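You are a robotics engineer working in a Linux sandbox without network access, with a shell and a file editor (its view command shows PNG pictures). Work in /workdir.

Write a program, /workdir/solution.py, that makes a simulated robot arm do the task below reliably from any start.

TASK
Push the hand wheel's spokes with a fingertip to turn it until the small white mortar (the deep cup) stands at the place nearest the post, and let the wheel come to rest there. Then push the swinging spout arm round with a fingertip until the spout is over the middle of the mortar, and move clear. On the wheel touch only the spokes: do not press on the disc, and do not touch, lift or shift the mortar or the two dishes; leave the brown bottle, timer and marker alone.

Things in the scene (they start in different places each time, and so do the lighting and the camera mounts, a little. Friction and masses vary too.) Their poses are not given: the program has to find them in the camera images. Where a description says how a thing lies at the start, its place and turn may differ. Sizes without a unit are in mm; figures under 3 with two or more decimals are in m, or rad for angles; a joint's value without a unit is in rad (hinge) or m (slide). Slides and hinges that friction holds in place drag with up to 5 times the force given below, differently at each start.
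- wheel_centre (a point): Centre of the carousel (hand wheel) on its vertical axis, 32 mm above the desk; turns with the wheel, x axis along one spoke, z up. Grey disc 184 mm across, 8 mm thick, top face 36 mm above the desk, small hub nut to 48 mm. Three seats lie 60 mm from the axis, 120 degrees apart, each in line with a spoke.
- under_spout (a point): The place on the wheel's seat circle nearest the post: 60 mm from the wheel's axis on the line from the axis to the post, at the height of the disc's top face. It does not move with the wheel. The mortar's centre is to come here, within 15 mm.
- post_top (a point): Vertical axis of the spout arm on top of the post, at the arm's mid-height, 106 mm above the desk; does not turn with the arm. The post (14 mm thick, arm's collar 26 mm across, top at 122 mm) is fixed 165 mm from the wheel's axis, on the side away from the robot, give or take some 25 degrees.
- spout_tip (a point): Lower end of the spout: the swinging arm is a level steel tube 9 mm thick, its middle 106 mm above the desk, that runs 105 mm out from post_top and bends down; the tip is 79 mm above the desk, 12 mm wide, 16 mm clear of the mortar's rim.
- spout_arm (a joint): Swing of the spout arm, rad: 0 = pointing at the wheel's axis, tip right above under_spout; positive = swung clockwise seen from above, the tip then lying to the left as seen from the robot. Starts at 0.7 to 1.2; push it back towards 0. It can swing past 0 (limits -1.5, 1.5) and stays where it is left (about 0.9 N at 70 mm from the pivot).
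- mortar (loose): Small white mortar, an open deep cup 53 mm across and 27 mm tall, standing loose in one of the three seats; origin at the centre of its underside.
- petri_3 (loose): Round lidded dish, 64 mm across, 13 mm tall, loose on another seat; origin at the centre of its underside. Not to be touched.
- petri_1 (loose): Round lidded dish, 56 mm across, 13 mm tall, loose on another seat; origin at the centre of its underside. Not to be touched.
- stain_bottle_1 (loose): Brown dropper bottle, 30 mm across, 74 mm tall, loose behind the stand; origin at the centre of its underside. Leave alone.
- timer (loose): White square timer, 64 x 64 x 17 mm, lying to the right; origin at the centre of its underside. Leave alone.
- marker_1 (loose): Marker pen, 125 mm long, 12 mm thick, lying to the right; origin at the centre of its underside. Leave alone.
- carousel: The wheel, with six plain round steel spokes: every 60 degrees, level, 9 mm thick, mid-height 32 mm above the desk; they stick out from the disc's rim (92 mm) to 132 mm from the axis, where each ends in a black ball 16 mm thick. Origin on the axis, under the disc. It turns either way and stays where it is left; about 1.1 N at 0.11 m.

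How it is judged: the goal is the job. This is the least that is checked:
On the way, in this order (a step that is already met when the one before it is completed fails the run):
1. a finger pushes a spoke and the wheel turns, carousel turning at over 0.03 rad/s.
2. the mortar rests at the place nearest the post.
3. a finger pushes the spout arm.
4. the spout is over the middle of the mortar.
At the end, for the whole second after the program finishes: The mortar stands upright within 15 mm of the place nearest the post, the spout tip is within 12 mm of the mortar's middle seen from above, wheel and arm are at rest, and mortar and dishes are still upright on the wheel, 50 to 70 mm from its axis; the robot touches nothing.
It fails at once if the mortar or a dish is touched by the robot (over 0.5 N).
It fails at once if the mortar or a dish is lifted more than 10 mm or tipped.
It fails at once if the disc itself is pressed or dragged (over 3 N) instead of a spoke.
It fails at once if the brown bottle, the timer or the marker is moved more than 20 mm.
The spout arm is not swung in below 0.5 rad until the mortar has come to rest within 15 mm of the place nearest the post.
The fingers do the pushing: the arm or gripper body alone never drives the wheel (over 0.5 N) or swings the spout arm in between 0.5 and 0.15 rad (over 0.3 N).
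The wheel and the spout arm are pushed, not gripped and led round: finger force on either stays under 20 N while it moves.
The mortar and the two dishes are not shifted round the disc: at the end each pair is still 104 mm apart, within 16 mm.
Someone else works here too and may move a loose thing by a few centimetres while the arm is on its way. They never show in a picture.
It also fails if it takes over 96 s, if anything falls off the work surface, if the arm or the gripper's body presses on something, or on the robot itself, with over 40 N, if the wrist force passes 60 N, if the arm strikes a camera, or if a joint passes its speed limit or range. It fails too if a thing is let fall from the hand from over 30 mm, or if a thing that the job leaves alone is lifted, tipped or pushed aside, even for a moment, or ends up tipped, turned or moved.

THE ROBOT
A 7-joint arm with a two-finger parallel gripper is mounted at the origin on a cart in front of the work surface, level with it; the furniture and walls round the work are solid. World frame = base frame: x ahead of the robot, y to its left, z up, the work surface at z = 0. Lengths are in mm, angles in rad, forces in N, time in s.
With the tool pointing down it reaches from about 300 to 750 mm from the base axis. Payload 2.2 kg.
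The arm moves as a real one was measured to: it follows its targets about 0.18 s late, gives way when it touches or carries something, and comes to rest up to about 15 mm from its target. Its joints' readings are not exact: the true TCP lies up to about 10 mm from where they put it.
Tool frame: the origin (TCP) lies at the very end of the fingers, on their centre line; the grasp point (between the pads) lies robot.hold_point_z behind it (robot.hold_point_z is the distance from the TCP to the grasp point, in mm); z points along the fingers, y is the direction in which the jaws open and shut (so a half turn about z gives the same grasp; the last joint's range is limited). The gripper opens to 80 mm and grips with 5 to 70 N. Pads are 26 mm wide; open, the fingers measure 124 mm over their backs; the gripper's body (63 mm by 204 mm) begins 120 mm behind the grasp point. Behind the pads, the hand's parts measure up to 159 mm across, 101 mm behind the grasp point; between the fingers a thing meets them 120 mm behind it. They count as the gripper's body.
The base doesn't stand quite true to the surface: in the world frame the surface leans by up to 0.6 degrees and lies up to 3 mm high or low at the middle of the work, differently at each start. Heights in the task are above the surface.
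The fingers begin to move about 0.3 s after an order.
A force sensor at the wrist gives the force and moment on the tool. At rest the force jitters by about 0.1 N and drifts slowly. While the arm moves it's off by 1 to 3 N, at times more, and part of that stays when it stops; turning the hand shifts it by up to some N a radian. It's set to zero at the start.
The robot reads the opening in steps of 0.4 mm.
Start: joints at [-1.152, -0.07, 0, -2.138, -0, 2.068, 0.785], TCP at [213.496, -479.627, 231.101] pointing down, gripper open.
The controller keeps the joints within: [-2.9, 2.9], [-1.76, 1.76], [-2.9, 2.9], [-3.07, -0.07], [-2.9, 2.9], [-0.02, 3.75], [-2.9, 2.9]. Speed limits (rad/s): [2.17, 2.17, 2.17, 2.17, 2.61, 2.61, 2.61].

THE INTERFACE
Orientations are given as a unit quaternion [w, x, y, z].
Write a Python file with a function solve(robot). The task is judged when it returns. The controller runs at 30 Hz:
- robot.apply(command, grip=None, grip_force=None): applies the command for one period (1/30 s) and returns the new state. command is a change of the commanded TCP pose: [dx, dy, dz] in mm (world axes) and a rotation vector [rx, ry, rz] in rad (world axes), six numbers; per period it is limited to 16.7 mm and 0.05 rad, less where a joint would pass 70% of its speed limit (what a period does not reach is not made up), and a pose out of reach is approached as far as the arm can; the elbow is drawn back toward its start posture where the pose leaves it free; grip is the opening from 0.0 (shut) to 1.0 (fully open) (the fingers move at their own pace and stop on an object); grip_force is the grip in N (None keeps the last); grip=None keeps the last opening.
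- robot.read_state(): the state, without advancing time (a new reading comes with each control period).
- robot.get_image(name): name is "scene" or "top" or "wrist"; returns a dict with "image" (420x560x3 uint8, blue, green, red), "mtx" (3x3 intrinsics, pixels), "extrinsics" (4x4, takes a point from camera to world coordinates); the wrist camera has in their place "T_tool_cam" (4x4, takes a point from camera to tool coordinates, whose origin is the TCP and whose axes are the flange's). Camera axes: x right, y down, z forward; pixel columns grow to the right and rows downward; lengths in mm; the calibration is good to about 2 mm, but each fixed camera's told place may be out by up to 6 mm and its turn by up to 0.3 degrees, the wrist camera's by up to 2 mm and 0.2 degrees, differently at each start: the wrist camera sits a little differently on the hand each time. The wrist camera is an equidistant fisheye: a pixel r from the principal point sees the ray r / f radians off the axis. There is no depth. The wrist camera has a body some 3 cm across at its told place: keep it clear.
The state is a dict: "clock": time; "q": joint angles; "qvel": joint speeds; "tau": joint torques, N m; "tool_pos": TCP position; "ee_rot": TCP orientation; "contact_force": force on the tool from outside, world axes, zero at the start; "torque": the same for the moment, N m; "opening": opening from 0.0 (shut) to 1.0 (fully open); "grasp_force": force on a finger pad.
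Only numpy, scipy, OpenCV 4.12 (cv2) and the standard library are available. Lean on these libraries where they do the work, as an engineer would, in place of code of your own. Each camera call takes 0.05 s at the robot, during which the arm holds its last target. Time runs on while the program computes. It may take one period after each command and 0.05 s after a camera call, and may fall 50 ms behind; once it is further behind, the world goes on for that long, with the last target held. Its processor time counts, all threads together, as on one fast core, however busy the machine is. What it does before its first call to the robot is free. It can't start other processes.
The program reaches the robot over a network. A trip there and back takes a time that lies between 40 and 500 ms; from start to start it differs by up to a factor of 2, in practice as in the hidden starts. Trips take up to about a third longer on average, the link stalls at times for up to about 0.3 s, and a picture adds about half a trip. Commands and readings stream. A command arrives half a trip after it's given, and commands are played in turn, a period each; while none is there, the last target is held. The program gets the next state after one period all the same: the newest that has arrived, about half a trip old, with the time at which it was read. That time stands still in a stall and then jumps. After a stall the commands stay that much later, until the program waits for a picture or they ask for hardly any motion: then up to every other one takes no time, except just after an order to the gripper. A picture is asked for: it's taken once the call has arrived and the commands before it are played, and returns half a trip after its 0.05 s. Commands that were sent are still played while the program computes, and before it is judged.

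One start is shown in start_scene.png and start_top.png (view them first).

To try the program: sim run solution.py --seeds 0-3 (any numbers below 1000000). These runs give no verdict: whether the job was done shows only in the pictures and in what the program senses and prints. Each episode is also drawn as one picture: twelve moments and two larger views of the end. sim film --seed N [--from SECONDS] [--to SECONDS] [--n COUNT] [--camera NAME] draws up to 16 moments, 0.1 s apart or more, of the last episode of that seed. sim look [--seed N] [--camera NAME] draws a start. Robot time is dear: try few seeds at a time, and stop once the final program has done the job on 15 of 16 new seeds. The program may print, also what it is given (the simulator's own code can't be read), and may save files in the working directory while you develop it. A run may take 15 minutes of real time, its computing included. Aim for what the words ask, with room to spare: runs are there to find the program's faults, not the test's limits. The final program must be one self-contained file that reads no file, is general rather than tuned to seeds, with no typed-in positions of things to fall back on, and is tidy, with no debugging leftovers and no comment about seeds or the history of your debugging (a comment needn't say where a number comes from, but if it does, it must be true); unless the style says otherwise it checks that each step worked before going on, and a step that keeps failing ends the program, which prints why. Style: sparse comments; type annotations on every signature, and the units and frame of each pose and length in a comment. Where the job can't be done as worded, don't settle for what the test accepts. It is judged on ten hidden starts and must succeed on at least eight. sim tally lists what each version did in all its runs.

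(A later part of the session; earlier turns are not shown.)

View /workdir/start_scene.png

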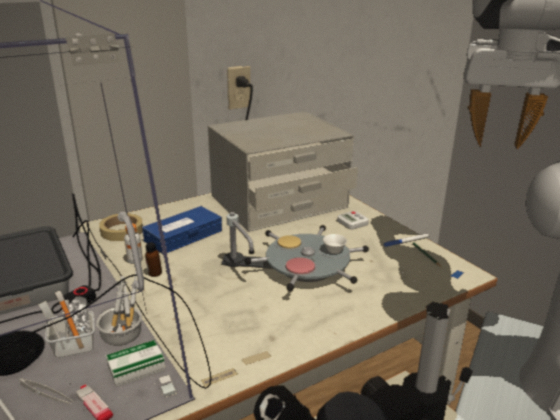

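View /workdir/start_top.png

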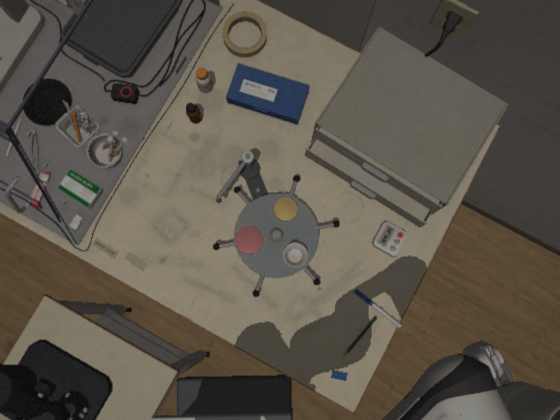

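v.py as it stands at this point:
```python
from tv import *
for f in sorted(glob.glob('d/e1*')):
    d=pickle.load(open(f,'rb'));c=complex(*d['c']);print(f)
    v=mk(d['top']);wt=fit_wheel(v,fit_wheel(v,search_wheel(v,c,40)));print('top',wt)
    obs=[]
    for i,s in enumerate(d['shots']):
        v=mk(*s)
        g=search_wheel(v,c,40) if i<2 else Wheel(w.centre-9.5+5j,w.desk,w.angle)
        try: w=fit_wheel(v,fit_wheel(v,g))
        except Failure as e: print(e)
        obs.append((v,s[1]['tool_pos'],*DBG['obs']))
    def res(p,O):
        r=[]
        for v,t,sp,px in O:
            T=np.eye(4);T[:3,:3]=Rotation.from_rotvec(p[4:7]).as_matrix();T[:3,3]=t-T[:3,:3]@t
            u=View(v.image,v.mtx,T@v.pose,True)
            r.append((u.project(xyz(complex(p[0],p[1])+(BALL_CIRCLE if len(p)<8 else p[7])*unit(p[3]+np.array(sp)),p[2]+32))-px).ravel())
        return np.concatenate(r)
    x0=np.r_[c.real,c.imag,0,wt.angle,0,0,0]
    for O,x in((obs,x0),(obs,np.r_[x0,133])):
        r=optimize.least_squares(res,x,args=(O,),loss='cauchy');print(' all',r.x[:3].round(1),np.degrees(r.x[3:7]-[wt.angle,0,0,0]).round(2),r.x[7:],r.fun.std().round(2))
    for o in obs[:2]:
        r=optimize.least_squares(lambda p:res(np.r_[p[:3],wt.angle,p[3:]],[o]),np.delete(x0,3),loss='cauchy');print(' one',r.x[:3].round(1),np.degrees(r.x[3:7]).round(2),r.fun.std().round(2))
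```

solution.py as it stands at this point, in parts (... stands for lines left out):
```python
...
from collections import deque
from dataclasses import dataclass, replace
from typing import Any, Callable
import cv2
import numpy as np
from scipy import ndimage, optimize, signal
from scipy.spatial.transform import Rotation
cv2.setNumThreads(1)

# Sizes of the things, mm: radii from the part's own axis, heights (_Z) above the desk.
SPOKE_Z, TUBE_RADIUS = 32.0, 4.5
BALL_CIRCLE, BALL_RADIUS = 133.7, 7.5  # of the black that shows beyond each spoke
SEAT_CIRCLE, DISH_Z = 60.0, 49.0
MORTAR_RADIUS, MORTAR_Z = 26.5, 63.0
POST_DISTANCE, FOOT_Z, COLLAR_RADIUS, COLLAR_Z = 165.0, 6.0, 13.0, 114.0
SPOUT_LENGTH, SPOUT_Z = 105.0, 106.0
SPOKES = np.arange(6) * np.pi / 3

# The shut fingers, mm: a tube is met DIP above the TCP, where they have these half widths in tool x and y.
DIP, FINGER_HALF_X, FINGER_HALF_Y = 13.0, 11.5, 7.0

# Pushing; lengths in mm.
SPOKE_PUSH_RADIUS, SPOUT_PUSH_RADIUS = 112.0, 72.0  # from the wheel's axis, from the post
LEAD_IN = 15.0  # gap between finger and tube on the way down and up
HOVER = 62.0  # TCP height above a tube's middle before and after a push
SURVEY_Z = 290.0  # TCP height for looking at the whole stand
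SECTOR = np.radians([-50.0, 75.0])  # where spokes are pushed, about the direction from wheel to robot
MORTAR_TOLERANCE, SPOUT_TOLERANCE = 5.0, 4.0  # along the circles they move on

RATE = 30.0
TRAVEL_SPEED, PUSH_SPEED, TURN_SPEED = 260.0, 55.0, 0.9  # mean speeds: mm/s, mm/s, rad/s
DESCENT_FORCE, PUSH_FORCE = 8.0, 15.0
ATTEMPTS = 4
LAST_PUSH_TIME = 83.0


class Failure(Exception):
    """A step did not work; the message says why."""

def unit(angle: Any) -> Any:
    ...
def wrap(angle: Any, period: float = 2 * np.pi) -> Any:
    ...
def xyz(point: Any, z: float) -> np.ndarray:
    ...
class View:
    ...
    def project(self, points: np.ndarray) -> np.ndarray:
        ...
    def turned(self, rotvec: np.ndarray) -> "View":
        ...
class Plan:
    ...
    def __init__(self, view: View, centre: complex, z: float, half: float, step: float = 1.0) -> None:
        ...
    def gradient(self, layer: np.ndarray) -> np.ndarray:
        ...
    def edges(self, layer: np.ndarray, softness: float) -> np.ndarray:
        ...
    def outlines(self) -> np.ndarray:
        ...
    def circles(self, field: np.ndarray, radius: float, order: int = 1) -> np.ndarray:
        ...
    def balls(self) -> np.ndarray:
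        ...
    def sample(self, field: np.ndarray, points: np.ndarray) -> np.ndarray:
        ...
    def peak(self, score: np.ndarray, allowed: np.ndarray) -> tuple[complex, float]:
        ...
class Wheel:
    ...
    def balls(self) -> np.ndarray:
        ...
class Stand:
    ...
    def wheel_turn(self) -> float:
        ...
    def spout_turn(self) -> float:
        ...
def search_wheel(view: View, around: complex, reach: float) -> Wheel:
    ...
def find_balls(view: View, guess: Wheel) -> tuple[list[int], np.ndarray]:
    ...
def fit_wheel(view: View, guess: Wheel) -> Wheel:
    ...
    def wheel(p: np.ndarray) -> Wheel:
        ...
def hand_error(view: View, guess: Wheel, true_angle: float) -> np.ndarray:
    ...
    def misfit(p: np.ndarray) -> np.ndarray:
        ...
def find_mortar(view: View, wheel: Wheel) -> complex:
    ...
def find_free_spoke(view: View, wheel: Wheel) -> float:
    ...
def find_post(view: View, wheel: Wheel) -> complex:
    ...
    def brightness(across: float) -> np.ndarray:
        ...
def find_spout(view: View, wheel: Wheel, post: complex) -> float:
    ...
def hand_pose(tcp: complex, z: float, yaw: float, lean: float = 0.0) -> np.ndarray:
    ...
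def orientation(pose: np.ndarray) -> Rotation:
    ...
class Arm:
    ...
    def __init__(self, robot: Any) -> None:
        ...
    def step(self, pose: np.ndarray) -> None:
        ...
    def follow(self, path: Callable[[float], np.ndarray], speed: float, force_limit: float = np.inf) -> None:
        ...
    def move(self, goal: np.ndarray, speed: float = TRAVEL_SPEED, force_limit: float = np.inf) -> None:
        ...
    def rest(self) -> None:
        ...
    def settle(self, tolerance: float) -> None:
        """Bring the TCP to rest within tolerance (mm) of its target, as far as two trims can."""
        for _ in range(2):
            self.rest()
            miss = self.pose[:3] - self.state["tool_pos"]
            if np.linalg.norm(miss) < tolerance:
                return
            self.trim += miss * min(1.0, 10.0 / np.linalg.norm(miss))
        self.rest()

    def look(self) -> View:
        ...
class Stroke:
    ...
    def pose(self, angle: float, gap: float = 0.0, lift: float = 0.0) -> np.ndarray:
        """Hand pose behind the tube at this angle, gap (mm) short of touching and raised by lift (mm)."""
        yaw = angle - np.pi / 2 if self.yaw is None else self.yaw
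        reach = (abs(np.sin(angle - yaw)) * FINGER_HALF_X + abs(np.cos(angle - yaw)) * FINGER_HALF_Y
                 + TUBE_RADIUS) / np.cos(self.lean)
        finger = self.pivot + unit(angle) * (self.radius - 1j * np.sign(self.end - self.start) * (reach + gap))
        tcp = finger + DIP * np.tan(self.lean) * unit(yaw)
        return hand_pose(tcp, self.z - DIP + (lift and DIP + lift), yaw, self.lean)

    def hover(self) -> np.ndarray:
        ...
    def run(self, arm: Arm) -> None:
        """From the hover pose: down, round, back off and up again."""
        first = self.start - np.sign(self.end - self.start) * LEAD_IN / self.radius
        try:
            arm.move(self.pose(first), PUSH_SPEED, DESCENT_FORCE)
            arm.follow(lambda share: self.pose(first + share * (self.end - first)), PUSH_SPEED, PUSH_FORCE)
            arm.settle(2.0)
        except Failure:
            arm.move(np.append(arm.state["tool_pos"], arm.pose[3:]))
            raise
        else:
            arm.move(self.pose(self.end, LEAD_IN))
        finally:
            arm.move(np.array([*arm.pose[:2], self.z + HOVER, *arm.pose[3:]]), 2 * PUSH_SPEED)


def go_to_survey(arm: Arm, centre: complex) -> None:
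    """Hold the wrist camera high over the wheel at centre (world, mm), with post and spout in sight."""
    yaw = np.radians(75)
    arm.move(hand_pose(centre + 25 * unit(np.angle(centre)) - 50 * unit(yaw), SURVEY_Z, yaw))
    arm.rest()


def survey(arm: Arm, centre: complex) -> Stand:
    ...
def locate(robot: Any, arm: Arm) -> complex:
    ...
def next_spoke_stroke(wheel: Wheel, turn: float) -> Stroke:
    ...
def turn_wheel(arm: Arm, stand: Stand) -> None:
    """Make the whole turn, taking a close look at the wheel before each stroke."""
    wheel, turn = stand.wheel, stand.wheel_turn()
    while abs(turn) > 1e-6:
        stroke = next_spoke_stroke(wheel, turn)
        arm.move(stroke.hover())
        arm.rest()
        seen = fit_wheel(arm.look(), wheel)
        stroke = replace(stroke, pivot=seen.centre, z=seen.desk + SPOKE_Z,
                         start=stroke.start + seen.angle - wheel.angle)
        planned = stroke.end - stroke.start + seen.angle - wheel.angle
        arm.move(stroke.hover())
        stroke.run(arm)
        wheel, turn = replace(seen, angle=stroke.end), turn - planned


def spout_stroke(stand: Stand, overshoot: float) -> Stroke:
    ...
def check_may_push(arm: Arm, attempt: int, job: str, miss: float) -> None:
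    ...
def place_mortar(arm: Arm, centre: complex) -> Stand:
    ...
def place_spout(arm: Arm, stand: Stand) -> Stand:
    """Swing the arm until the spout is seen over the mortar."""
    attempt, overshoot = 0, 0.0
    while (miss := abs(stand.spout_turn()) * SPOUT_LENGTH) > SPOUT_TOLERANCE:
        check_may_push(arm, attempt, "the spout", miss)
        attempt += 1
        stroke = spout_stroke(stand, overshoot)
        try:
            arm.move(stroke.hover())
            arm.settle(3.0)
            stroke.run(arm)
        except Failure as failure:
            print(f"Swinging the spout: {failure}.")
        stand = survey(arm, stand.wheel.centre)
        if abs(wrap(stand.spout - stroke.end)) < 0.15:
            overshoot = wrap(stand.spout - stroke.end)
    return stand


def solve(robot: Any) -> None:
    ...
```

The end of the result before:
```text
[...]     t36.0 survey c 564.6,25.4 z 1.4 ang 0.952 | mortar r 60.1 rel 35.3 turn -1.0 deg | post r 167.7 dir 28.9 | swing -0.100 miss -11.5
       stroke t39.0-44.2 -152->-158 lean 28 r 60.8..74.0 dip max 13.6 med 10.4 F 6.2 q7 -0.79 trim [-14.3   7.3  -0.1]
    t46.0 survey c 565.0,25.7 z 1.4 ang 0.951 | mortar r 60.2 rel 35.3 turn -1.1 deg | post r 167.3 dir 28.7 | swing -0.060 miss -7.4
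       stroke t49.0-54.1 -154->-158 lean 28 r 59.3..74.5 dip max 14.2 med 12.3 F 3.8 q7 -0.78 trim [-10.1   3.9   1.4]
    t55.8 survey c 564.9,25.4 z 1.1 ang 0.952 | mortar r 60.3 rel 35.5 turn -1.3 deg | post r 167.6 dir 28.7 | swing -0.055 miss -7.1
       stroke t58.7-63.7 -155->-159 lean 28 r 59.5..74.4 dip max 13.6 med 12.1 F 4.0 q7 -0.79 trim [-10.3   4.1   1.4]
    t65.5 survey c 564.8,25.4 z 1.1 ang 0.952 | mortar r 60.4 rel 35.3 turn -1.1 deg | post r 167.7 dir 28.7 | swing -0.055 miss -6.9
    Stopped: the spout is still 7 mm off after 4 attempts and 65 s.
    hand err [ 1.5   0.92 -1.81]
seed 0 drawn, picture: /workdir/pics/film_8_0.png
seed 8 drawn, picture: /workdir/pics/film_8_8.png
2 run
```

```bash
cd /workdir; cat > pl.py <<'E'
import pickle,glob,sys,numpy as np,cv2
import solution as S
from solution import *
def load(f): return pickle.load(open(f,'rb'))
def draw(R,k,Z=1.6):
    i,c,dz,a,m,p,sp=R['stands'][k];v=View(*R['views'][i][1:])
    im=cv2.resize(v.image,None,fx=Z,fy=Z,interpolation=cv2.INTER_CUBIC)
    def dots(pts,z,col):
        for u in v.project(xyz(np.array(pts),z+dz)): cv2.circle(im,tuple(np.rint((u+.5)*Z-.5).astype(int)),1,col,-1)
    ring=unit(np.linspace(0,6.28,12))
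    for s in SPOKES: dots(c+BALL_CIRCLE*unit(a+s)+9*ring,32,(0,255,0))
    dots(m+26.5*ring,63,(255,0,0));dots(p+13*ring,COLLAR_Z,(0,0,255))
    for k in(-4.5,4.5):dots(p+unit(sp)*(np.linspace(20,105,6)+1j*k),106,(0,0,255))
    dots([p+105*unit(sp)],79,(0,255,255))
    return im[:int(260*Z),int(130*Z):int(490*Z)]
E
cat > v.py <<'E'
from pl import *
fs=sorted(glob.glob('d/r_*'))[-2:]
rows=[]
for f in fs:
    R=load(f);rows.append(np.hstack([draw(R,k) for k in (0,2,-1)]))
    cl=[v[1] for v in R['views'] if v[4][2]<200]
    rows.append(cv2.resize(np.hstack((cl*3)[:3]),(rows[0].shape[1],432)))
    L=np.array(R['log']);print(f)
    for n0,n1,pv,z in R['ev'][1:3]:
        print('stroke')
        for l in L[n0:n1:6]:
            a=complex(l[1],l[2])-pv;b=complex(l[6],l[7])-pv
            print('%.2f cmd r%.1f a%.1f z%.1f | r%.1f a%.1f z%.1f'%(l[0],abs(a),np.angle(a,1)%360,l[3]-z,abs(b),np.angle(b,1)%360,l[8]-z),(l[9:12]-L[n0,9:12]).round(1),l[12:15].round(1))
cv2.imwrite('a.png',np.vstack(rows))
E
python3 v.py
```

View /workdir/a.png

View /workdir/pics/film_8_8.png

```text
d/r_1799214675_519_-74.pkl
stroke
16.88 cmd r116.2 a113.7 z61.8 | r109.5 a110.8 z60.8 [0. 0. 0.] [ 5.1 -6.7 -1. ]
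17.07 cmd r116.0 a113.7 z56.6 | r110.0 a110.7 z60.8 [ 0.  -0.1  0.2] [ 4.1 -6.  -1.1]
17.27 cmd r115.5 a113.6 z44.5 | r110.2 a110.7 z60.8 [-0.1 -0.   0.1] [ 3.1 -5.3 -1.2]
17.48 cmd r114.8 a113.5 z27.4 | r110.6 a111.5 z57.7 [ 0.6  0.3 -0.2] [ 2.1 -4.7 -1.2]
17.68 cmd r114.1 a113.5 z10.1 | r110.4 a112.4 z45.1 [-1.1  1.   0.2] [ 1.1 -4.  -1.2]
17.88 cmd r113.5 a113.4 z-4.3 | r110.9 a112.9 z26.7 [ 0.5  0.8 -0.4] [ 0.4 -3.3 -1.3]
18.07 cmd r113.2 a113.4 z-11.8 | r111.6 a113.1 z8.8 [-0.1  1.3  0.3] [-0.1 -2.8 -1.3]
18.27 cmd r113.1 a114.0 z-13.0 | r112.0 a113.1 z-4.7 [-0.1  0.1  0.1] [-0.3 -2.5 -1.3]
18.48 cmd r113.1 a118.3 z-13.0 | r112.3 a113.0 z-11.1 [ 0.1  0.4 -0.2] [-0.3 -2.5 -1.3]
18.68 cmd r113.1 a126.7 z-13.0 | r112.5 a113.7 z-12.6 [0.4 0.5 0.4] [-0.3 -2.5 -1.3]
18.88 cmd r113.1 a136.0 z-13.0 | r113.2 a117.2 z-17.2 [ 0.3  1.6 -0.1] [-0.3 -2.5 -1. ]
19.07 cmd r113.1 a141.6 z-13.0 | r112.7 a123.4 z-19.5 [-0.3  0.9 -1.2] [-0.3 -2.5 -0.1]
19.27 cmd r113.1 a143.3 z-13.0 | r111.4 a131.9 z-19.0 [-0.5 -0.3 -0.8] [-0.4 -2.3  0.9]
19.48 cmd r113.1 a143.3 z-13.0 | r110.4 a137.7 z-17.5 [ 0.5 -1.4 -0.8] [-0.4 -2.3  0.9]
19.68 cmd r113.1 a143.3 z-13.0 | r110.5 a139.2 z-16.0 [ 1.2 -0.9 -0.5] [-0.4 -2.3  0.9]
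19.88 cmd r113.1 a143.3 z-13.0 | r110.6 a139.3 z-15.8 [ 1.  -1.2 -0.2] [-0.4 -2.3  0.9]
20.07 cmd r113.1 a143.3 z-13.0 | r110.5 a139.5 z-15.8 [ 1.1 -0.8  0.2] [-7.2 -6.7  3.7]
20.27 cmd r113.1 a143.3 z-13.0 | r110.7 a141.2 z-15.2 [ 1.8 -1.7 -0.5] [-7.2 -6.7  3.7]
20.48 cmd r113.1 a143.3 z-13.0 | r111.4 a143.3 z-13.4 [ 1.2 -1.4 -0.2] [-7.2 -6.7  3.7]
20.68 cmd r113.1 a143.3 z-13.0 | r111.8 a143.6 z-12.8 [ 1.6 -1.3 -0.4] [-7.2 -6.7  3.7]
20.88 cmd r113.6 a141.7 z-13.0 | r111.7 a143.7 z-12.8 [ 1.6 -1.4 -0.1] [-7.2 -6.7  3.7]
21.07 cmd r115.7 a136.8 z-13.0 | r111.7 a143.8 z-12.8 [ 1.4 -1.2 -0. ] [-7.2 -6.7  3.7]
21.27 cmd r116.2 a135.9 z-8.9 | r112.5 a143.2 z-12.8 [ 0.8 -2.2  0.4] [-7.2 -6.7  3.7]
21.48 cmd r116.2 a135.9 z17.7 | r115.3 a141.4 z-12.8 [ 0.5 -2.2  0.1] [-7.2 -6.7  3.7]
21.68 cmd r116.2 a135.9 z51.8 | r114.6 a140.3 z-7.7 [ 0.3 -1.9 -0.9] [-7.2 -6.7  3.7]
stroke
27.35 cmd r80.8 a83.0 z61.8 | r81.7 a82.9 z61.8 [0. 0. 0.] [ 4.2  0.2 -0.2]
27.55 cmd r80.5 a83.0 z56.8 | r81.9 a82.9 z61.8 [-0.   0.1  0.1] [ 4.2  0.2 -0.2]
27.75 cmd r79.7 a82.9 z45.1 | r82.1 a82.9 z61.9 [-0.1 -0.   0.2] [ 4.2  0.2 -0.2]
27.95 cmd r78.6 a82.7 z28.7 | r82.2 a83.0 z61.2 [-0.2 -0.2  0.5] [ 4.2  0.1 -0.2]
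28.15 cmd r77.4 a82.5 z12.0 | r81.9 a83.9 z55.6 [ 0.5  0.4 -0.4] [ 4.3 -0.2 -0.2]
28.35 cmd r76.4 a82.4 z-2.8 | r80.9 a83.4 z43.5 [-0.3  0.7  0.4] [ 4.5 -0.5 -0.2]
28.55 cmd r75.8 a82.3 z-11.1 | r79.5 a81.2 z26.8 [-0.6 -0.3 -0.1] [ 4.4 -0.8 -0.2]
28.75 cmd r75.7 a82.7 z-13.0 | r78.1 a79.5 z9.9 [-1.1 -0.2  0.9] [ 3.9 -0.9 -0.2]
28.95 cmd r75.7 a87.2 z-13.0 | r77.1 a78.7 z-3.6 [0.  0.8 0.5] [ 3.9 -0.9 -0.2]
29.15 cmd r75.7 a97.0 z-13.0 | r76.6 a78.5 z-10.0 [ 0.3 -0.2  0.2] [ 3.9 -0.9 -0.2]
29.35 cmd r75.4 a110.2 z-13.0 | r76.5 a78.8 z-11.4 [-0.   0.2  1. ] [ 3.9 -0.9 -0.2]
29.55 cmd r74.9 a123.6 z-13.0 | r75.7 a81.4 z-15.4 [ 0.3  0.9 -0.3] [ 3.9 -0.9 -0.2]
29.75 cmd r74.4 a132.6 z-13.0 | r72.6 a90.1 z-17.3 [0.1 1.7 0.5] [ 3.9 -0.6  0.4]
29.95 cmd r74.2 a136.0 z-13.0 | r69.6 a96.1 z-13.4 [ 4.8  3.4 -0.3] [3.9 0.2 1. ]
30.15 cmd r74.2 a136.0 z-13.0 | r65.8 a107.9 z-12.3 [3.3 3.  0.5] [3.9 0.4 1. ]
30.35 cmd r74.2 a136.0 z-13.0 | r63.2 a118.0 z-12.0 [ 4.2  2.6 -0.7] [3.9 0.4 1. ]
30.55 cmd r74.2 a136.0 z-13.0 | r63.5 a121.3 z-11.3 [4.1 2.2 0.3] [3.9 0.4 1. ]
30.75 cmd r74.2 a136.0 z-13.0 | r64.4 a121.5 z-11.0 [3.7 2.5 0.6] [3.9 0.4 1. ]
30.95 cmd r74.2 a136.0 z-13.0 | r64.4 a121.5 z-11.0 [3.8 2.3 0.8] [-5.9 -1.3 -0. ]
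31.15 cmd r74.2 a136.0 z-13.0 | r64.7 a123.0 z-11.3 [4.6 2.8 1.5] [-5.9 -1.3 -0. ]
31.35 cmd r74.2 a136.0 z-13.0 | r67.1 a126.9 z-11.0 [4.4 2.9 0.8] [-5.9 -1.3 -0. ]
31.55 cmd r74.2 a136.0 z-13.0 | r68.9 a127.6 z-10.9 [4.3 3.  1.1] [-5.9 -1.3 -0. ]
31.75 cmd r74.2 a136.0 z-13.0 | r69.1 a127.7 z-10.9 [4.2 3.1 1. ] [-15.4  -3.9  -1.8]
31.94 cmd r74.2 a136.0 z-13.0 | r69.1 a127.9 z-11.0 [5.2 3.1 1.5] [-15.4  -3.9  -1.8]
32.15 cmd r74.2 a136.0 z-13.0 | r71.7 a132.8 z-12.1 [3.7 3.5 1.7] [-15.4  -3.9  -1.8]
32.35 cmd r74.2 a136.0 z-13.0 | r74.2 a134.6 z-12.3 [3.5 3.3 1.1] [-15.4  -3.9  -1.8]
32.55 cmd r74.2 a136.0 z-13.0 | r75.0 a134.9 z-12.4 [3.6 3.4 1.4] [-15.4  -3.9  -1.8]
32.75 cmd r75.5 a132.6 z-13.0 | r75.0 a134.9 z-12.4 [3.7 3.3 1.6] [-15.4  -3.9  -1.8]
32.95 cmd r78.8 a126.0 z-13.0 | r75.1 a134.8 z-12.4 [2.8 2.5 1.4] [-15.4  -3.9  -1.8]
33.15 cmd r79.2 a125.4 z-6.2 | r77.4 a134.5 z-13.8 [0.9 0.6 0.2] [-15.4  -3.9  -1.8]
33.35 cmd r79.2 a125.4 z24.5 | r80.1 a133.9 z-15.2 [ 0.7 -0.   0.4] [-15.4  -3.9  -1.8]
33.55 cmd r79.2 a125.4 z55.2 | r80.1 a133.4 z-7.9 [-0.1 -0.4 -0.4] [-15.4  -3.9  -1.8]
d/r_1799214699_564_25.pkl
stroke
16.52 cmd r116.2 a267.9 z61.8 | r111.7 a269.7 z58.2 [0. 0. 0.] [ 6.1  2.  -2.2]
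16.73 cmd r116.0 a268.0 z56.6 | r112.8 a269.8 z58.8 [ 0.3 -0.1  0.4] [ 5.4  1.3 -2.2]
16.92 cmd r115.5 a268.0 z44.5 | r113.3 a269.7 z58.6 [ 0.  -0.   0.6] [ 4.6  0.7 -2.3]
17.12 cmd r114.8 a268.1 z27.4 | r113.6 a268.6 z53.3 [0.3 0.7 0.9] [ 4.   0.2 -2.3]
17.32 cmd r114.1 a268.2 z10.1 | r113.5 a268.4 z40.4 [-0.  -0.6  0.5] [ 3.9 -0.2 -2.3]
17.52 cmd r113.5 a268.2 z-4.3 | r113.2 a269.0 z21.3 [-0.1 -1.5  0.2] [ 3.6 -0.5 -2.3]
17.72 cmd r113.2 a268.3 z-11.8 | r112.8 a269.4 z4.5 [-0.2  0.3  0.6] [ 3.2 -0.8 -2.3]
17.92 cmd r113.1 a267.8 z-13.0 | r112.5 a269.5 z-7.8 [-0.8 -0.7 -0.3] [ 2.9 -0.9 -2.3]
18.12 cmd r113.1 a265.0 z-13.0 | r112.6 a269.5 z-12.6 [-0.4 -0.4  0. ] [ 2.9 -0.9 -2.3]
18.32 cmd r113.1 a259.5 z-13.0 | r113.2 a269.3 z-13.1 [-0.2 -0.7  0.6] [ 2.9 -0.9 -2.3]
18.52 cmd r113.1 a252.9 z-13.0 | r113.8 a267.0 z-17.2 [-0.3 -0.7  0.7] [ 2.9 -0.9 -2.1]
18.72 cmd r113.1 a246.3 z-13.0 | r114.8 a262.0 z-20.6 [ 0.9 -1.1 -0.1] [ 2.9 -0.7 -1.1]
18.92 cmd r113.1 a239.7 z-13.0 | r114.7 a257.0 z-19.4 [ 1.9 -0.4 -0.9] [ 2.9 -0.3 -0.1]
19.12 cmd r113.1 a233.2 z-13.0 | r113.3 a251.0 z-17.8 [ 1.4 -1.4  0.6] [ 3.  -0.1  0.9]
19.32 cmd r113.1 a226.6 z-13.0 | r111.7 a244.3 z-16.7 [ 3.7 -1.6  0.2] [ 2.9 -0.2  1.7]
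19.52 cmd r113.1 a220.0 z-13.0 | r110.4 a237.4 z-15.8 [ 4.3 -1.3 -0.2] [ 2.7 -0.6  2.4]
19.73 cmd r113.1 a213.4 z-13.0 | r109.3 a230.2 z-15.1 [ 3.  -0.6  0.6] [ 2.4 -1.1  2.9]
19.92 cmd r113.1 a206.8 z-13.0 | r108.6 a223.5 z-14.6 [ 3.9 -1.8  0.5] [ 1.8 -1.7  3.2]
20.12 cmd r113.1 a200.2 z-13.0 | r108.1 a216.4 z-14.3 [ 4.4 -2.2  0.5] [ 1.1 -2.3  3.5]
20.32 cmd r113.1 a193.7 z-13.0 | r108.0 a209.5 z-14.0 [ 4.4 -3.7  0.7] [ 0.2 -2.9  3.8]
20.52 cmd r113.1 a187.5 z-13.0 | r108.1 a202.6 z-13.7 [ 3.8 -2.6 -1.3] [-0.7 -3.3  3.9]
20.72 cmd r113.1 a183.8 z-13.0 | r108.3 a196.4 z-13.3 [ 5.5 -3.5 -0.5] [-1.6 -3.6  4.1]
20.92 cmd r113.1 a182.7 z-13.0 | r108.5 a190.9 z-13.0 [ 5.5 -3.1 -0.2] [-2.6 -3.9  4.1]
21.12 cmd r113.1 a182.7 z-13.0 | r109.0 a187.9 z-12.6 [ 4.9 -3.4 -0.8] [-2.6 -3.9  4.1]
21.32 cmd r113.1 a182.7 z-13.0 | r109.5 a187.5 z-12.4 [ 5.3 -3.8 -0.1] [-2.6 -3.9  4.1]
21.52 cmd r113.1 a182.7 z-13.0 | r109.6 a187.4 z-12.4 [ 5.2 -4.  -0.2] [-2.6 -3.9  4.1]
21.73 cmd r113.1 a182.7 z-13.0 | r109.5 a187.2 z-12.4 [ 5.2 -3.8 -0.3] [-6.9  5.   3.5]
21.92 cmd r113.1 a182.7 z-13.0 | r110.9 a184.4 z-12.8 [ 4.7 -3.7  0.1] [-6.9  5.   3.5]
22.12 cmd r113.1 a182.7 z-13.0 | r112.8 a182.4 z-12.9 [ 5.1 -3.9 -0.1] [-6.9  5.   3.5]
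22.32 cmd r113.2 a182.8 z-13.0 | r113.2 a182.3 z-12.9 [ 5.1 -3.8  0.2] [-6.9  5.   3.5]
22.52 cmd r114.7 a186.9 z-13.0 | r113.2 a182.3 z-12.9 [ 5.2 -3.8  0.2] [-6.9  5.   3.5]
22.72 cmd r116.2 a190.0 z-13.0 | r113.4 a182.4 z-12.9 [ 5.2 -2.8  0.2] [-6.9  5.   3.5]
22.92 cmd r116.2 a190.0 z1.3 | r115.3 a184.4 z-13.3 [ 4.8 -2.5  0.3] [-6.9  5.   3.5]
23.12 cmd r116.2 a190.0 z37.5 | r114.1 a185.9 z-10.0 [ 5.  -2.7  0.1] [-6.9  5.   3.5]
23.32 cmd r116.2 a190.0 z60.0 | r113.5 a185.8 z8.9 [ 4.8 -4.3 -1.5] [-6.9  5.   3.5]
stroke
28.20 cmd r81.4 a135.2 z61.8 | r83.6 a136.7 z62.6 [0. 0. 0.] [1.7 2.  4.4]
28.41 cmd r81.1 a135.1 z56.8 | r83.6 a136.7 z62.6 [ 0.   0.2 -0. ] [1.7 2.  4.4]
28.61 cmd r80.2 a135.0 z45.1 | r83.6 a136.7 z62.7 [0.  0.1 0.1] [1.7 2.  4.4]
28.80 cmd r79.0 a134.8 z28.7 | r83.1 a136.7 z59.5 [-0.6 -0.5  1.1] [1.9 2.  4.4]
29.00 cmd r77.8 a134.6 z12.0 | r81.5 a136.2 z46.2 [0.9 0.3 0.9] [2.4 2.1 4.5]
29.20 cmd r76.7 a134.4 z-2.8 | r79.9 a135.7 z28.3 [-0.9  1.8  0.2] [2.7 2.1 4.5]
29.40 cmd r76.1 a134.2 z-11.1 | r78.6 a135.4 z11.5 [-0.8 -0.8 -0.4] [3.  2.2 4.5]
29.60 cmd r75.9 a134.6 z-13.0 | r77.8 a135.5 z-1.7 [ 0.2 -0.  -0.7] [3.4 2.2 4.4]
29.80 cmd r75.5 a139.1 z-13.0 | r77.4 a135.6 z-7.9 [ 0.1 -0.1 -0.1] [3.6 2.  3.4]
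30.00 cmd r74.6 a148.8 z-13.0 | r76.3 a136.0 z-8.1 [-0.2 -0.   0.1] [3.8 1.8 2.4]
30.20 cmd r73.0 a162.2 z-13.0 | r71.6 a138.9 z-8.4 [-0.1  0.3  0.6] [3.6 1.9 1.4]
30.40 cmd r71.4 a176.1 z-13.0 | r69.4 a142.2 z-9.4 [1.1 5.7 1.8] [2.8 2.5 0.7]
30.61 cmd r70.2 a185.7 z-13.0 | r65.6 a150.2 z-9.5 [0.2 6.  2.3] [ 1.8  3.2 -0. ]
30.80 cmd r69.8 a189.3 z-13.0 | r59.9 a163.4 z-9.2 [0.5 5.3 1.9] [ 0.8  3.9 -0.7]
31.00 cmd r69.8 a189.3 z-13.0 | r57.4 a172.6 z-8.8 [0.2 5.2 2.9] [ 0.6  3.9 -0.9]
31.20 cmd r69.8 a189.3 z-13.0 | r57.5 a174.2 z-8.7 [0.7 5.1 3.3] [ 0.6  3.9 -0.9]
31.40 cmd r69.8 a189.3 z-13.0 | r57.5 a174.2 z-8.7 [0.6 4.8 3.2] [ 0.6  3.9 -0.9]
31.60 cmd r69.8 a189.3 z-13.0 | r57.6 a174.2 z-8.6 [0.9 5.  3.1] [-4.9 -4.1 -2.9]
31.80 cmd r69.8 a189.3 z-13.0 | r58.8 a176.8 z-9.0 [1.  5.7 4. ] [-4.9 -4.1 -2.9]
32.00 cmd r69.8 a189.3 z-13.0 | r61.2 a182.1 z-9.2 [0.7 5.1 3.7] [-4.9 -4.1 -2.9]
32.20 cmd r69.8 a189.3 z-13.0 | r62.3 a182.7 z-9.4 [0.4 4.5 4.1] [-4.9 -4.1 -2.9]
32.40 cmd r69.8 a189.3 z-13.0 | r62.5 a182.7 z-9.4 [0.5 4.6 4.1] [-10.8 -11.6  -6.1]
32.61 cmd r69.8 a189.3 z-13.0 | r64.1 a184.1 z-10.2 [0.5 5.8 4.7] [-10.8 -11.6  -6.1]
32.80 cmd r69.8 a189.3 z-13.0 | r68.4 a189.0 z-12.1 [0.3 3.4 4.8] [-10.8 -11.6  -6.1]
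33.00 cmd r69.8 a189.3 z-13.0 | r70.1 a189.9 z-12.8 [-0.2  3.8  4.3] [-10.8 -11.6  -6.1]
33.20 cmd r69.9 a189.0 z-13.0 | r70.5 a189.9 z-13.0 [-0.2  3.9  4.4] [-10.8 -11.6  -6.1]
33.40 cmd r73.0 a182.9 z-13.0 | r70.5 a189.9 z-13.0 [-0.1  3.9  4.2] [-10.8 -11.6  -6.1]
33.60 cmd r76.0 a178.5 z-13.0 | r72.1 a189.2 z-13.8 [0.3 2.1 3.1] [-10.8 -11.6  -6.1]
33.80 cmd r76.0 a178.5 z1.3 | r78.6 a187.1 z-19.4 [-0.3  0.8  0.4] [-10.8 -11.6  -6.1]
34.01 cmd r76.0 a178.5 z37.5 | r80.5 a186.4 z-19.4 [ 0.1 -0.8 -0.3] [-10.8 -11.6  -6.1]
34.21 cmd r76.0 a178.5 z60.0 | r76.2 a185.6 z2.3 [-0.1  0.1 -1.1] [-10.8 -11.6  -6.1]
```

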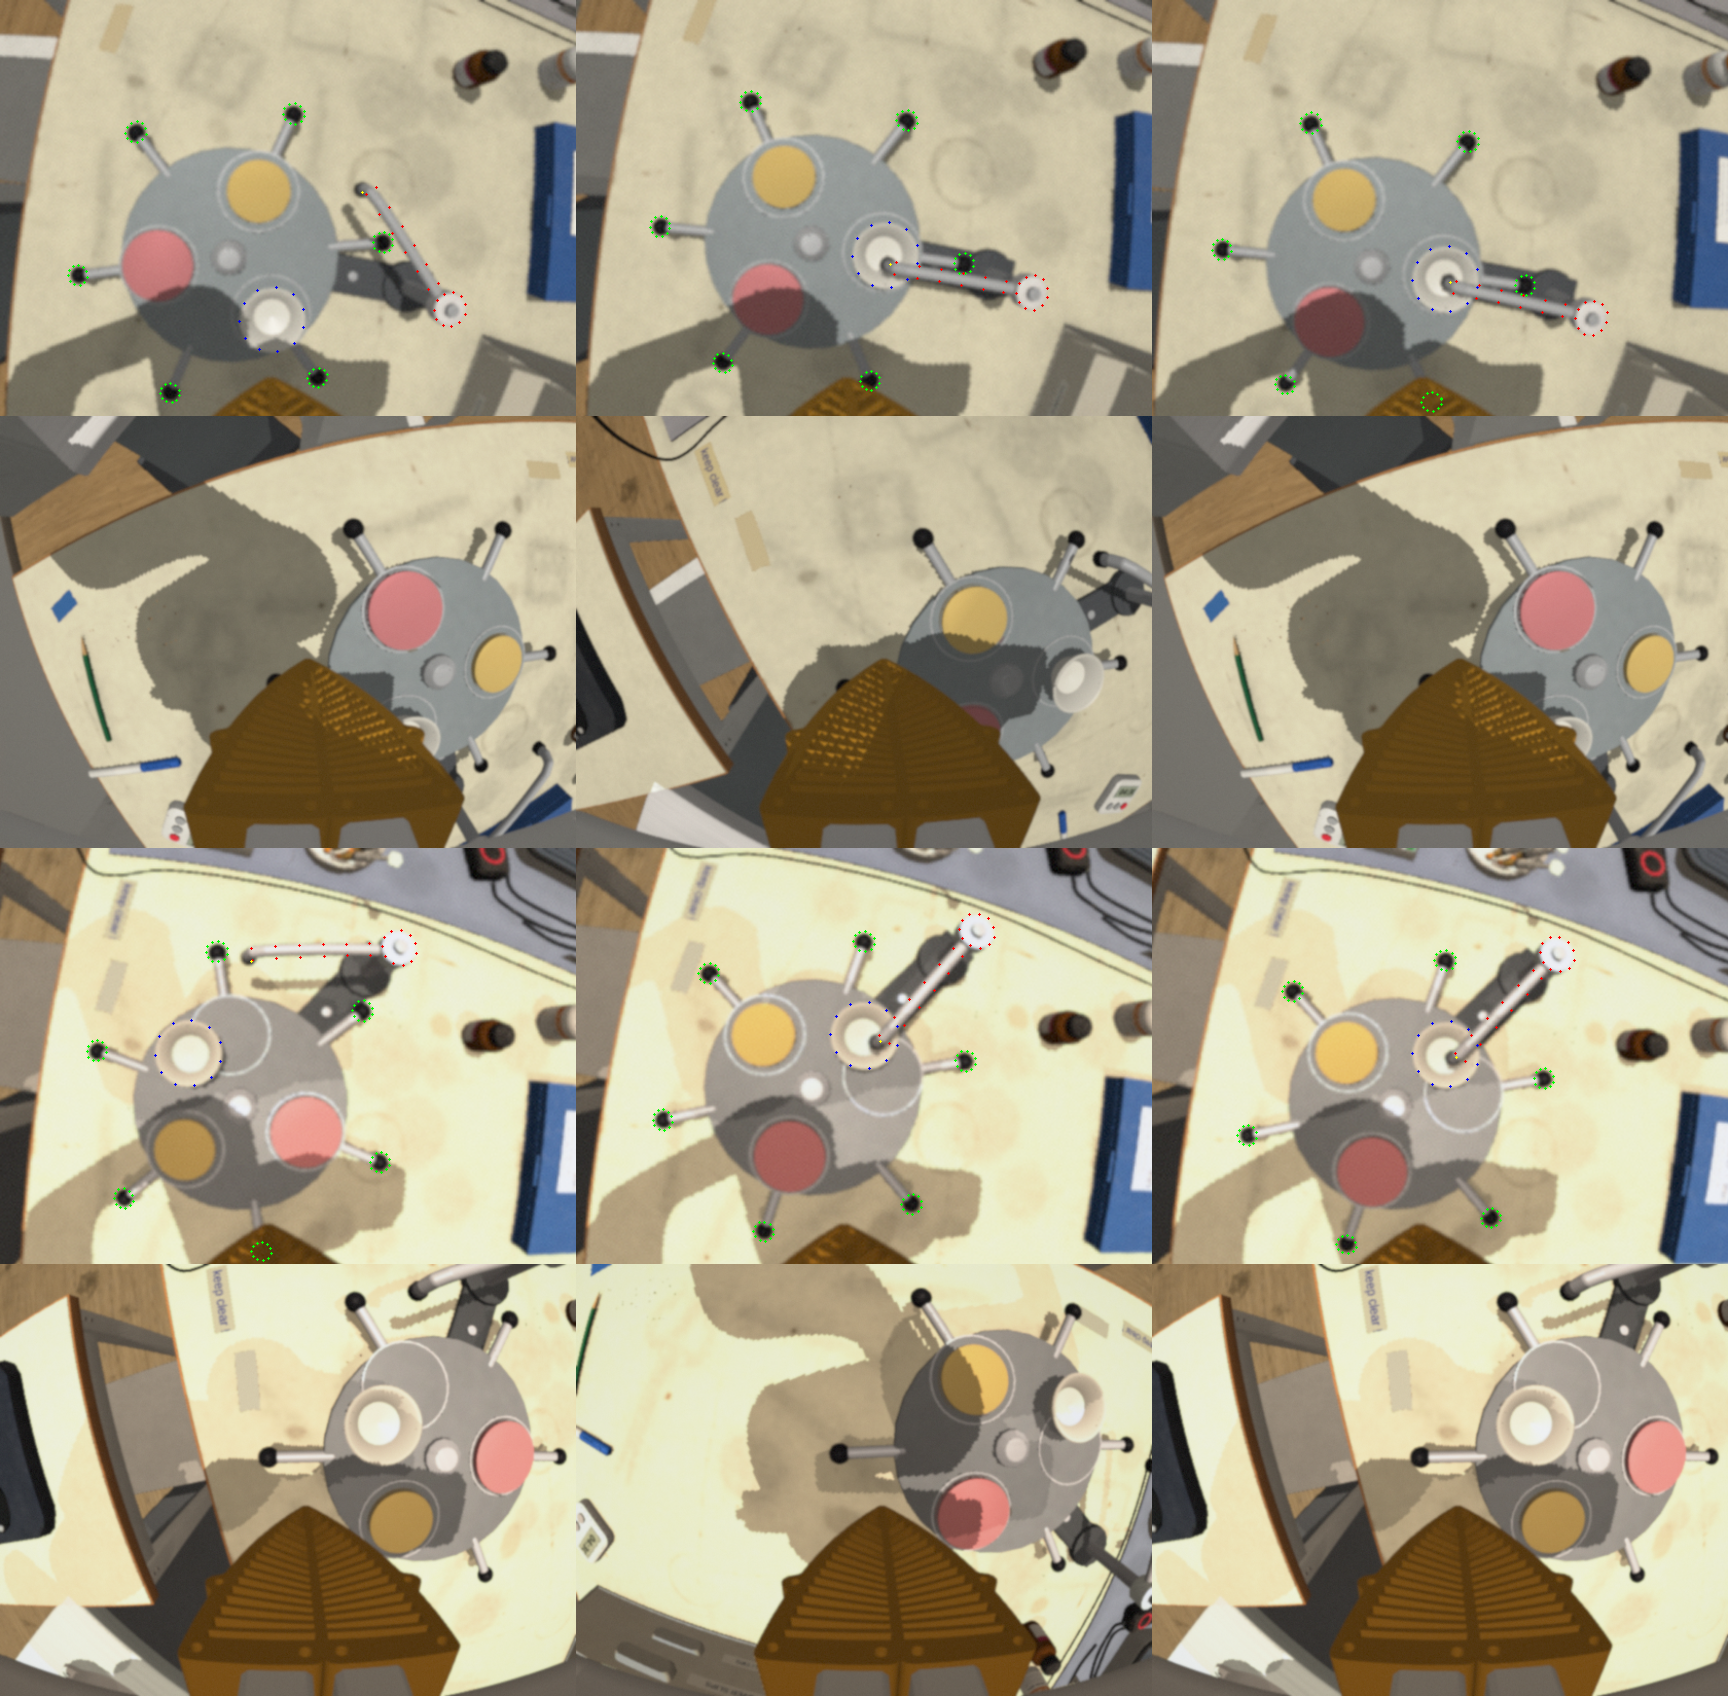

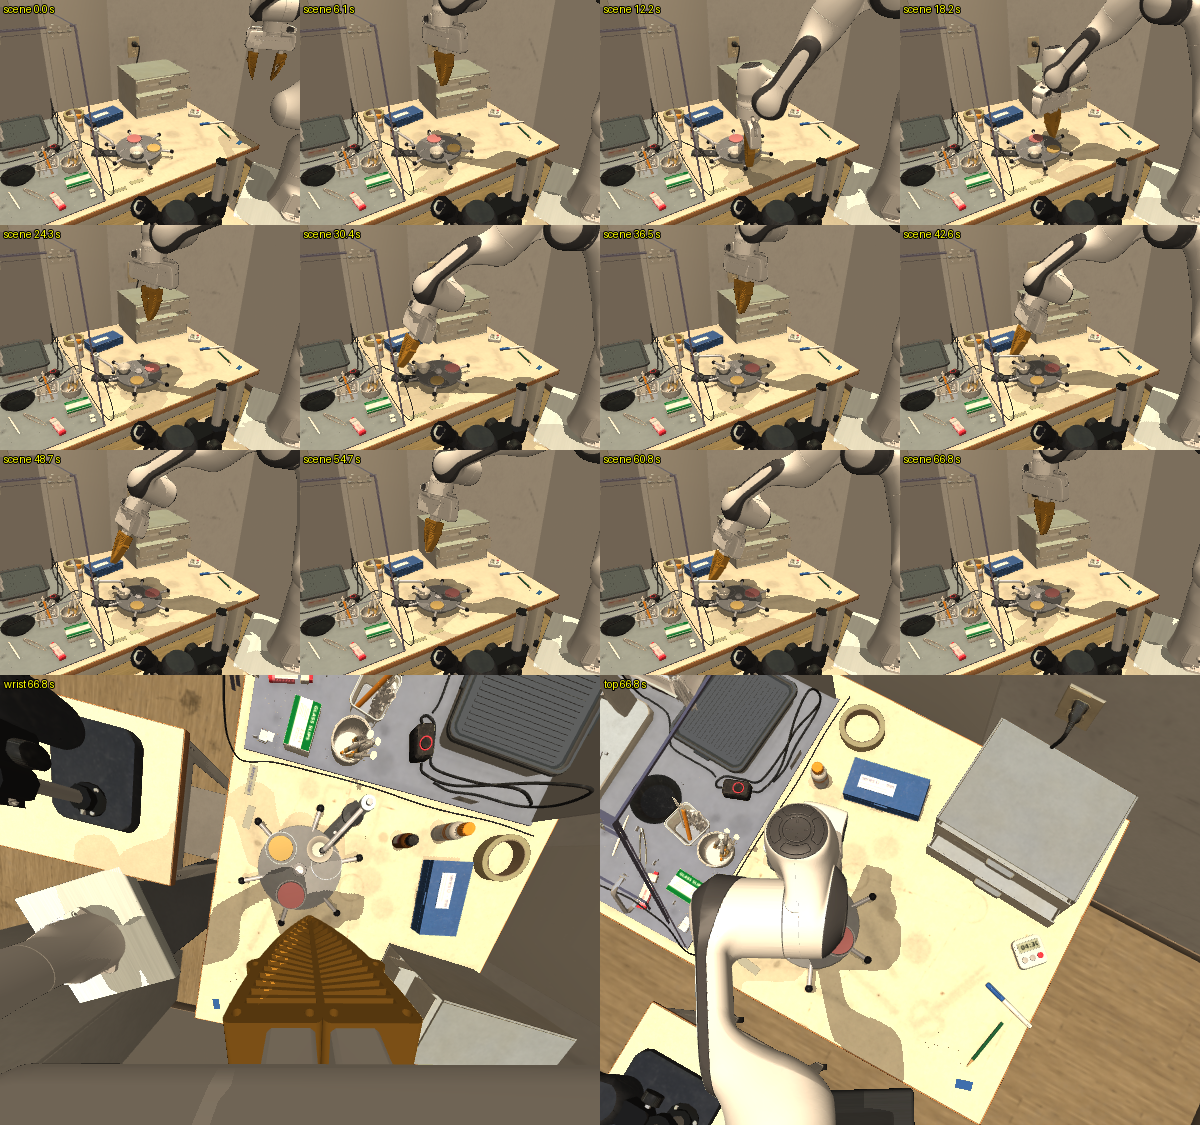

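```bash
cd /workdir; cat > v.py <<'E'
from pl import *
for f in sorted(glob.glob('d/r_*'))[-2:]:
    R=load(f)
    for i,c,dz,a,m,p,sp in R['stands'][:3]:
        v=View(*R['views'][i][1:]);o=[]
        for z in (114,118,122):
            pl=Plan(v,p,dz+z,30,.5);sc=[(r,)+pl.peak(pl.circles(pl.outlines(),r,2),abs(pl.points-p)<8) for r in (12,12.5,13,13.5,14)]
            b=max(sc,key=lambda x:x[2]);o.append((z,b[0],round(abs(b[1]-c),1),round(b[2],2)))
        print(o)
E
python3 v.py
python3 - <<'E'
s=open('/workdir/solution.py').read()
def rep(a,b):
    global s
    assert s.count(a)==1,a
    s=s.replace(a,b)
rep("165.0, 6.0, 13.0, 114.0","165.0, 6.0, 13.0, 118.0")
rep("13.0, 11.5, 7.0","12.0, 11.5, 6.5")
rep("112.0, 72.0","115.0, 72.0")
rep("LEAD_IN = 15.0","LEAD_IN = 17.0")
rep("[-50.0, 75.0]","[-38.0, 86.0]")
rep("260.0, 55.0, 0.9","260.0, 45.0, 0.9")
rep('''as far as two trims can."""
        for _ in range(2):''','''as far as three trims can."""
        for _ in range(3):''')
rep('''            self.trim += miss * min(1.0, 10.0 / np.linalg.norm(miss))
        self.rest()
''','''            for _ in range(8):
                self.trim += miss * min(1.0, 15.0 / np.linalg.norm(miss)) / 8
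                self.step(self.pose)
        self.rest()

    def drop_trim(self) -> None:
        """Count the trim as part of the present pose, so that the next move takes it out smoothly."""
        self.pose = self.pose + np.append(self.trim, [0.0, 0.0])
        self.trim = np.zeros(3)
''')
rep("self.z - DIP + (lift and DIP + lift)","self.z - DIP + lift")
rep("HOVER = 62.0  # TCP height above a tube's middle before and after a push","HOVER = 72.0  # how far the hand is raised before and after a push")
a=s.index("        try:\n            arm.move(self.pose(first)");b=s.index("def go_to_survey")
s=s[:a]+'''        clear = self.pose(self.end, LEAD_IN, 5.0)
        try:
            arm.move(self.pose(first), PUSH_SPEED, DESCENT_FORCE)
            arm.follow(lambda share: self.pose(first + share * (self.end - first)), PUSH_SPEED, PUSH_FORCE)
            arm.settle(2.0)
        except Failure:
            clear = np.append(arm.state["tool_pos"], arm.pose[3:])
            raise
        finally:
            arm.drop_trim()
            arm.move(clear, 1.5 * PUSH_SPEED)
            arm.move(np.array([*clear[:2], self.hover()[2], *clear[3:]]), 2.5 * PUSH_SPEED)


'''+s[b:]
rep('''            arm.settle(3.0)
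''','''            arm.rest()
            arm.look()
''')
open('/workdir/solution.py','w').write(s)
E
sed -i 's/^ATTEMPTS = 4/ATTEMPTS = 4/' solution.py; cat solution.py hook.py > dev.py; echo "ATTEMPTS=1" >> dev.py; sim run dev.py --seeds 3,7,9
```

```text
[(114, 12, 166.8, 0.47), (118, 12, 165.3, 0.47), (122, 12, 163.3, 0.47)]
[(114, 12, 166.3, 0.47), (118, 12, 164.8, 0.47), (122, 12, 163.0, 0.47)]
[(114, 12, 166.7, 0.48), (118, 12, 164.9, 0.49), (122, 12, 163.1, 0.49)]
[(114, 12.5, 167.0, 0.51), (118, 12.5, 165.8, 0.52), (122, 12.5, 164.3, 0.51)]
[(114, 12.5, 166.9, 0.52), (118, 12.5, 165.7, 0.52), (122, 12, 163.8, 0.52)]
[(114, 12.5, 167.1, 0.54), (118, 12.5, 165.5, 0.53), (122, 12, 163.7, 0.54)]
seed 3: ran (28.44 s, 0.11 s of it while the program computed)
  peaks (forces smoothed over 0.04 s; joint_speed as a share of its limit): {'wrist_N': 2.66, 'joint_speed': 0.56}
  printed:
    t5.2 survey c 510.8,-98.4 z -1.6 ang 1.362 | mortar r 59.8 rel 0.3 turn -36.8 deg | post r 165.7 dir -18.5 | swing 1.210 miss 96.0
       close: d (3.5+3.9j) dz 2.2 da 0.5
       stroke t7.3-13.6 199->161 lean 0 r 113.9..116.5 dip max 18.9 med 13.3 F 4.0 q7 -1.60 trim [0. 0. 0.]
    t15.5 survey c 511.0,-98.6 z -1.5 ang 0.710 | mortar r 60.6 rel -0.5 turn 1.5 deg | post r 165.6 dir -18.3 | swing 1.210 miss 128.6
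       stroke t17.4-24.0 92->163 lean 8 r 68.2..80.4 dip max 16.8 med 11.9 F 2.9 q7 -0.57 trim [0. 0. 0.]
    t27.0 survey c 510.8,-98.5 z -0.9 ang 0.712 | mortar r 60.4 rel -0.8 turn 1.2 deg | post r 165.7 dir -18.8 | swing -0.075 miss -6.6
    Stopped: the spout is still 7 mm off after 1 attempts and 27 s.
    hand err [ 1.46  1.1  -1.74]
seed 7: ran (32.51 s, 0.12 s of it while the program computed)
  peaks (forces smoothed over 0.04 s; joint_speed as a share of its limit): {'wrist_N': 4.06, 'joint_speed': 0.6}
  printed:
    t5.6 survey c 506.0,83.5 z 3.6 ang 0.317 | mortar r 60.5 rel 0.3 turn -82.4 deg | post r 165.8 dir -4.0 | swing 0.795 miss 45.3
       close: d (-0.2+4.2j) dz 3.9 da 0.6
       stroke t8.9-18.0 259->176 lean 0 r 113.8..118.0 dip max 17.6 med 11.5 F 3.5 q7 -2.34 trim [0. 0. 0.]
    t20.3 survey c 506.2,83.7 z 4.5 ang 0.985 | mortar r 60.6 rel 0.0 turn -0.6 deg | post r 165.6 dir -4.2 | swing 0.790 miss 82.3
       stroke t22.3-29.2 131->175 lean 28 r 65.5..83.1 dip max 17.4 med 11.1 F 4.5 q7 -0.84 trim [0. 0. 0.]
    t31.1 survey c 506.2,83.4 z 4.4 ang 0.986 | mortar r 60.2 rel -0.2 turn -0.3 deg | post r 165.4 dir -4.0 | swing -0.080 miss -8.7
    Stopped: the spout is still 9 mm off after 1 attempts and 31 s.
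    hand err [ 0.89  0.96 -1.84]
seed 9: ran (27.07 s, 0.1 s of it while the program computed)
  peaks (forces smoothed over 0.04 s; joint_speed as a share of its limit): {'wrist_N': 3.29, 'joint_speed': 0.6}
  printed:
    t5.2 survey c 577.9,-40.4 z 0.2 ang 1.098 | mortar r 61.6 rel 0.3 turn 30.7 deg | post r 166.2 dir 33.9 | swing 1.115 miss 145.5
       close: d (4+5.2j) dz 1.0 da 0.6
       stroke t7.6-13.6 184->214 lean 0 r 112.2..120.6 dip max 13.0 med 11.9 F 2.7 q7 -1.52 trim [0. 0. 0.]
    t15.7 survey c 577.7,-39.9 z 0.3 ang 1.669 | mortar r 61.7 rel -0.4 turn -1.4 deg | post r 166.3 dir 33.8 | swing 1.115 miss 115.6
       stroke t17.5-24.0 -210->-147 lean 28 r 63.5..79.1 dip max 16.4 med 12.3 F 4.6 q7 -0.87 trim [0. 0. 0.]
    t25.7 survey c 577.7,-40.4 z 0.5 ang 1.667 | mortar r 61.0 rel -0.2 turn -0.9 deg | post r 166.4 dir 34.4 | swing -0.125 miss -14.1
    Stopped: the spout is still 14 mm off after 1 attempts and 26 s.
    hand err [ 1.12  1.2  -1.98]
seed 3 drawn, picture: /workdir/pics/film_11_3.png
seed 7 drawn, picture: /workdir/pics/film_11_7.png
seed 9 drawn, picture: /workdir/pics/film_11_9.png
3 run
```

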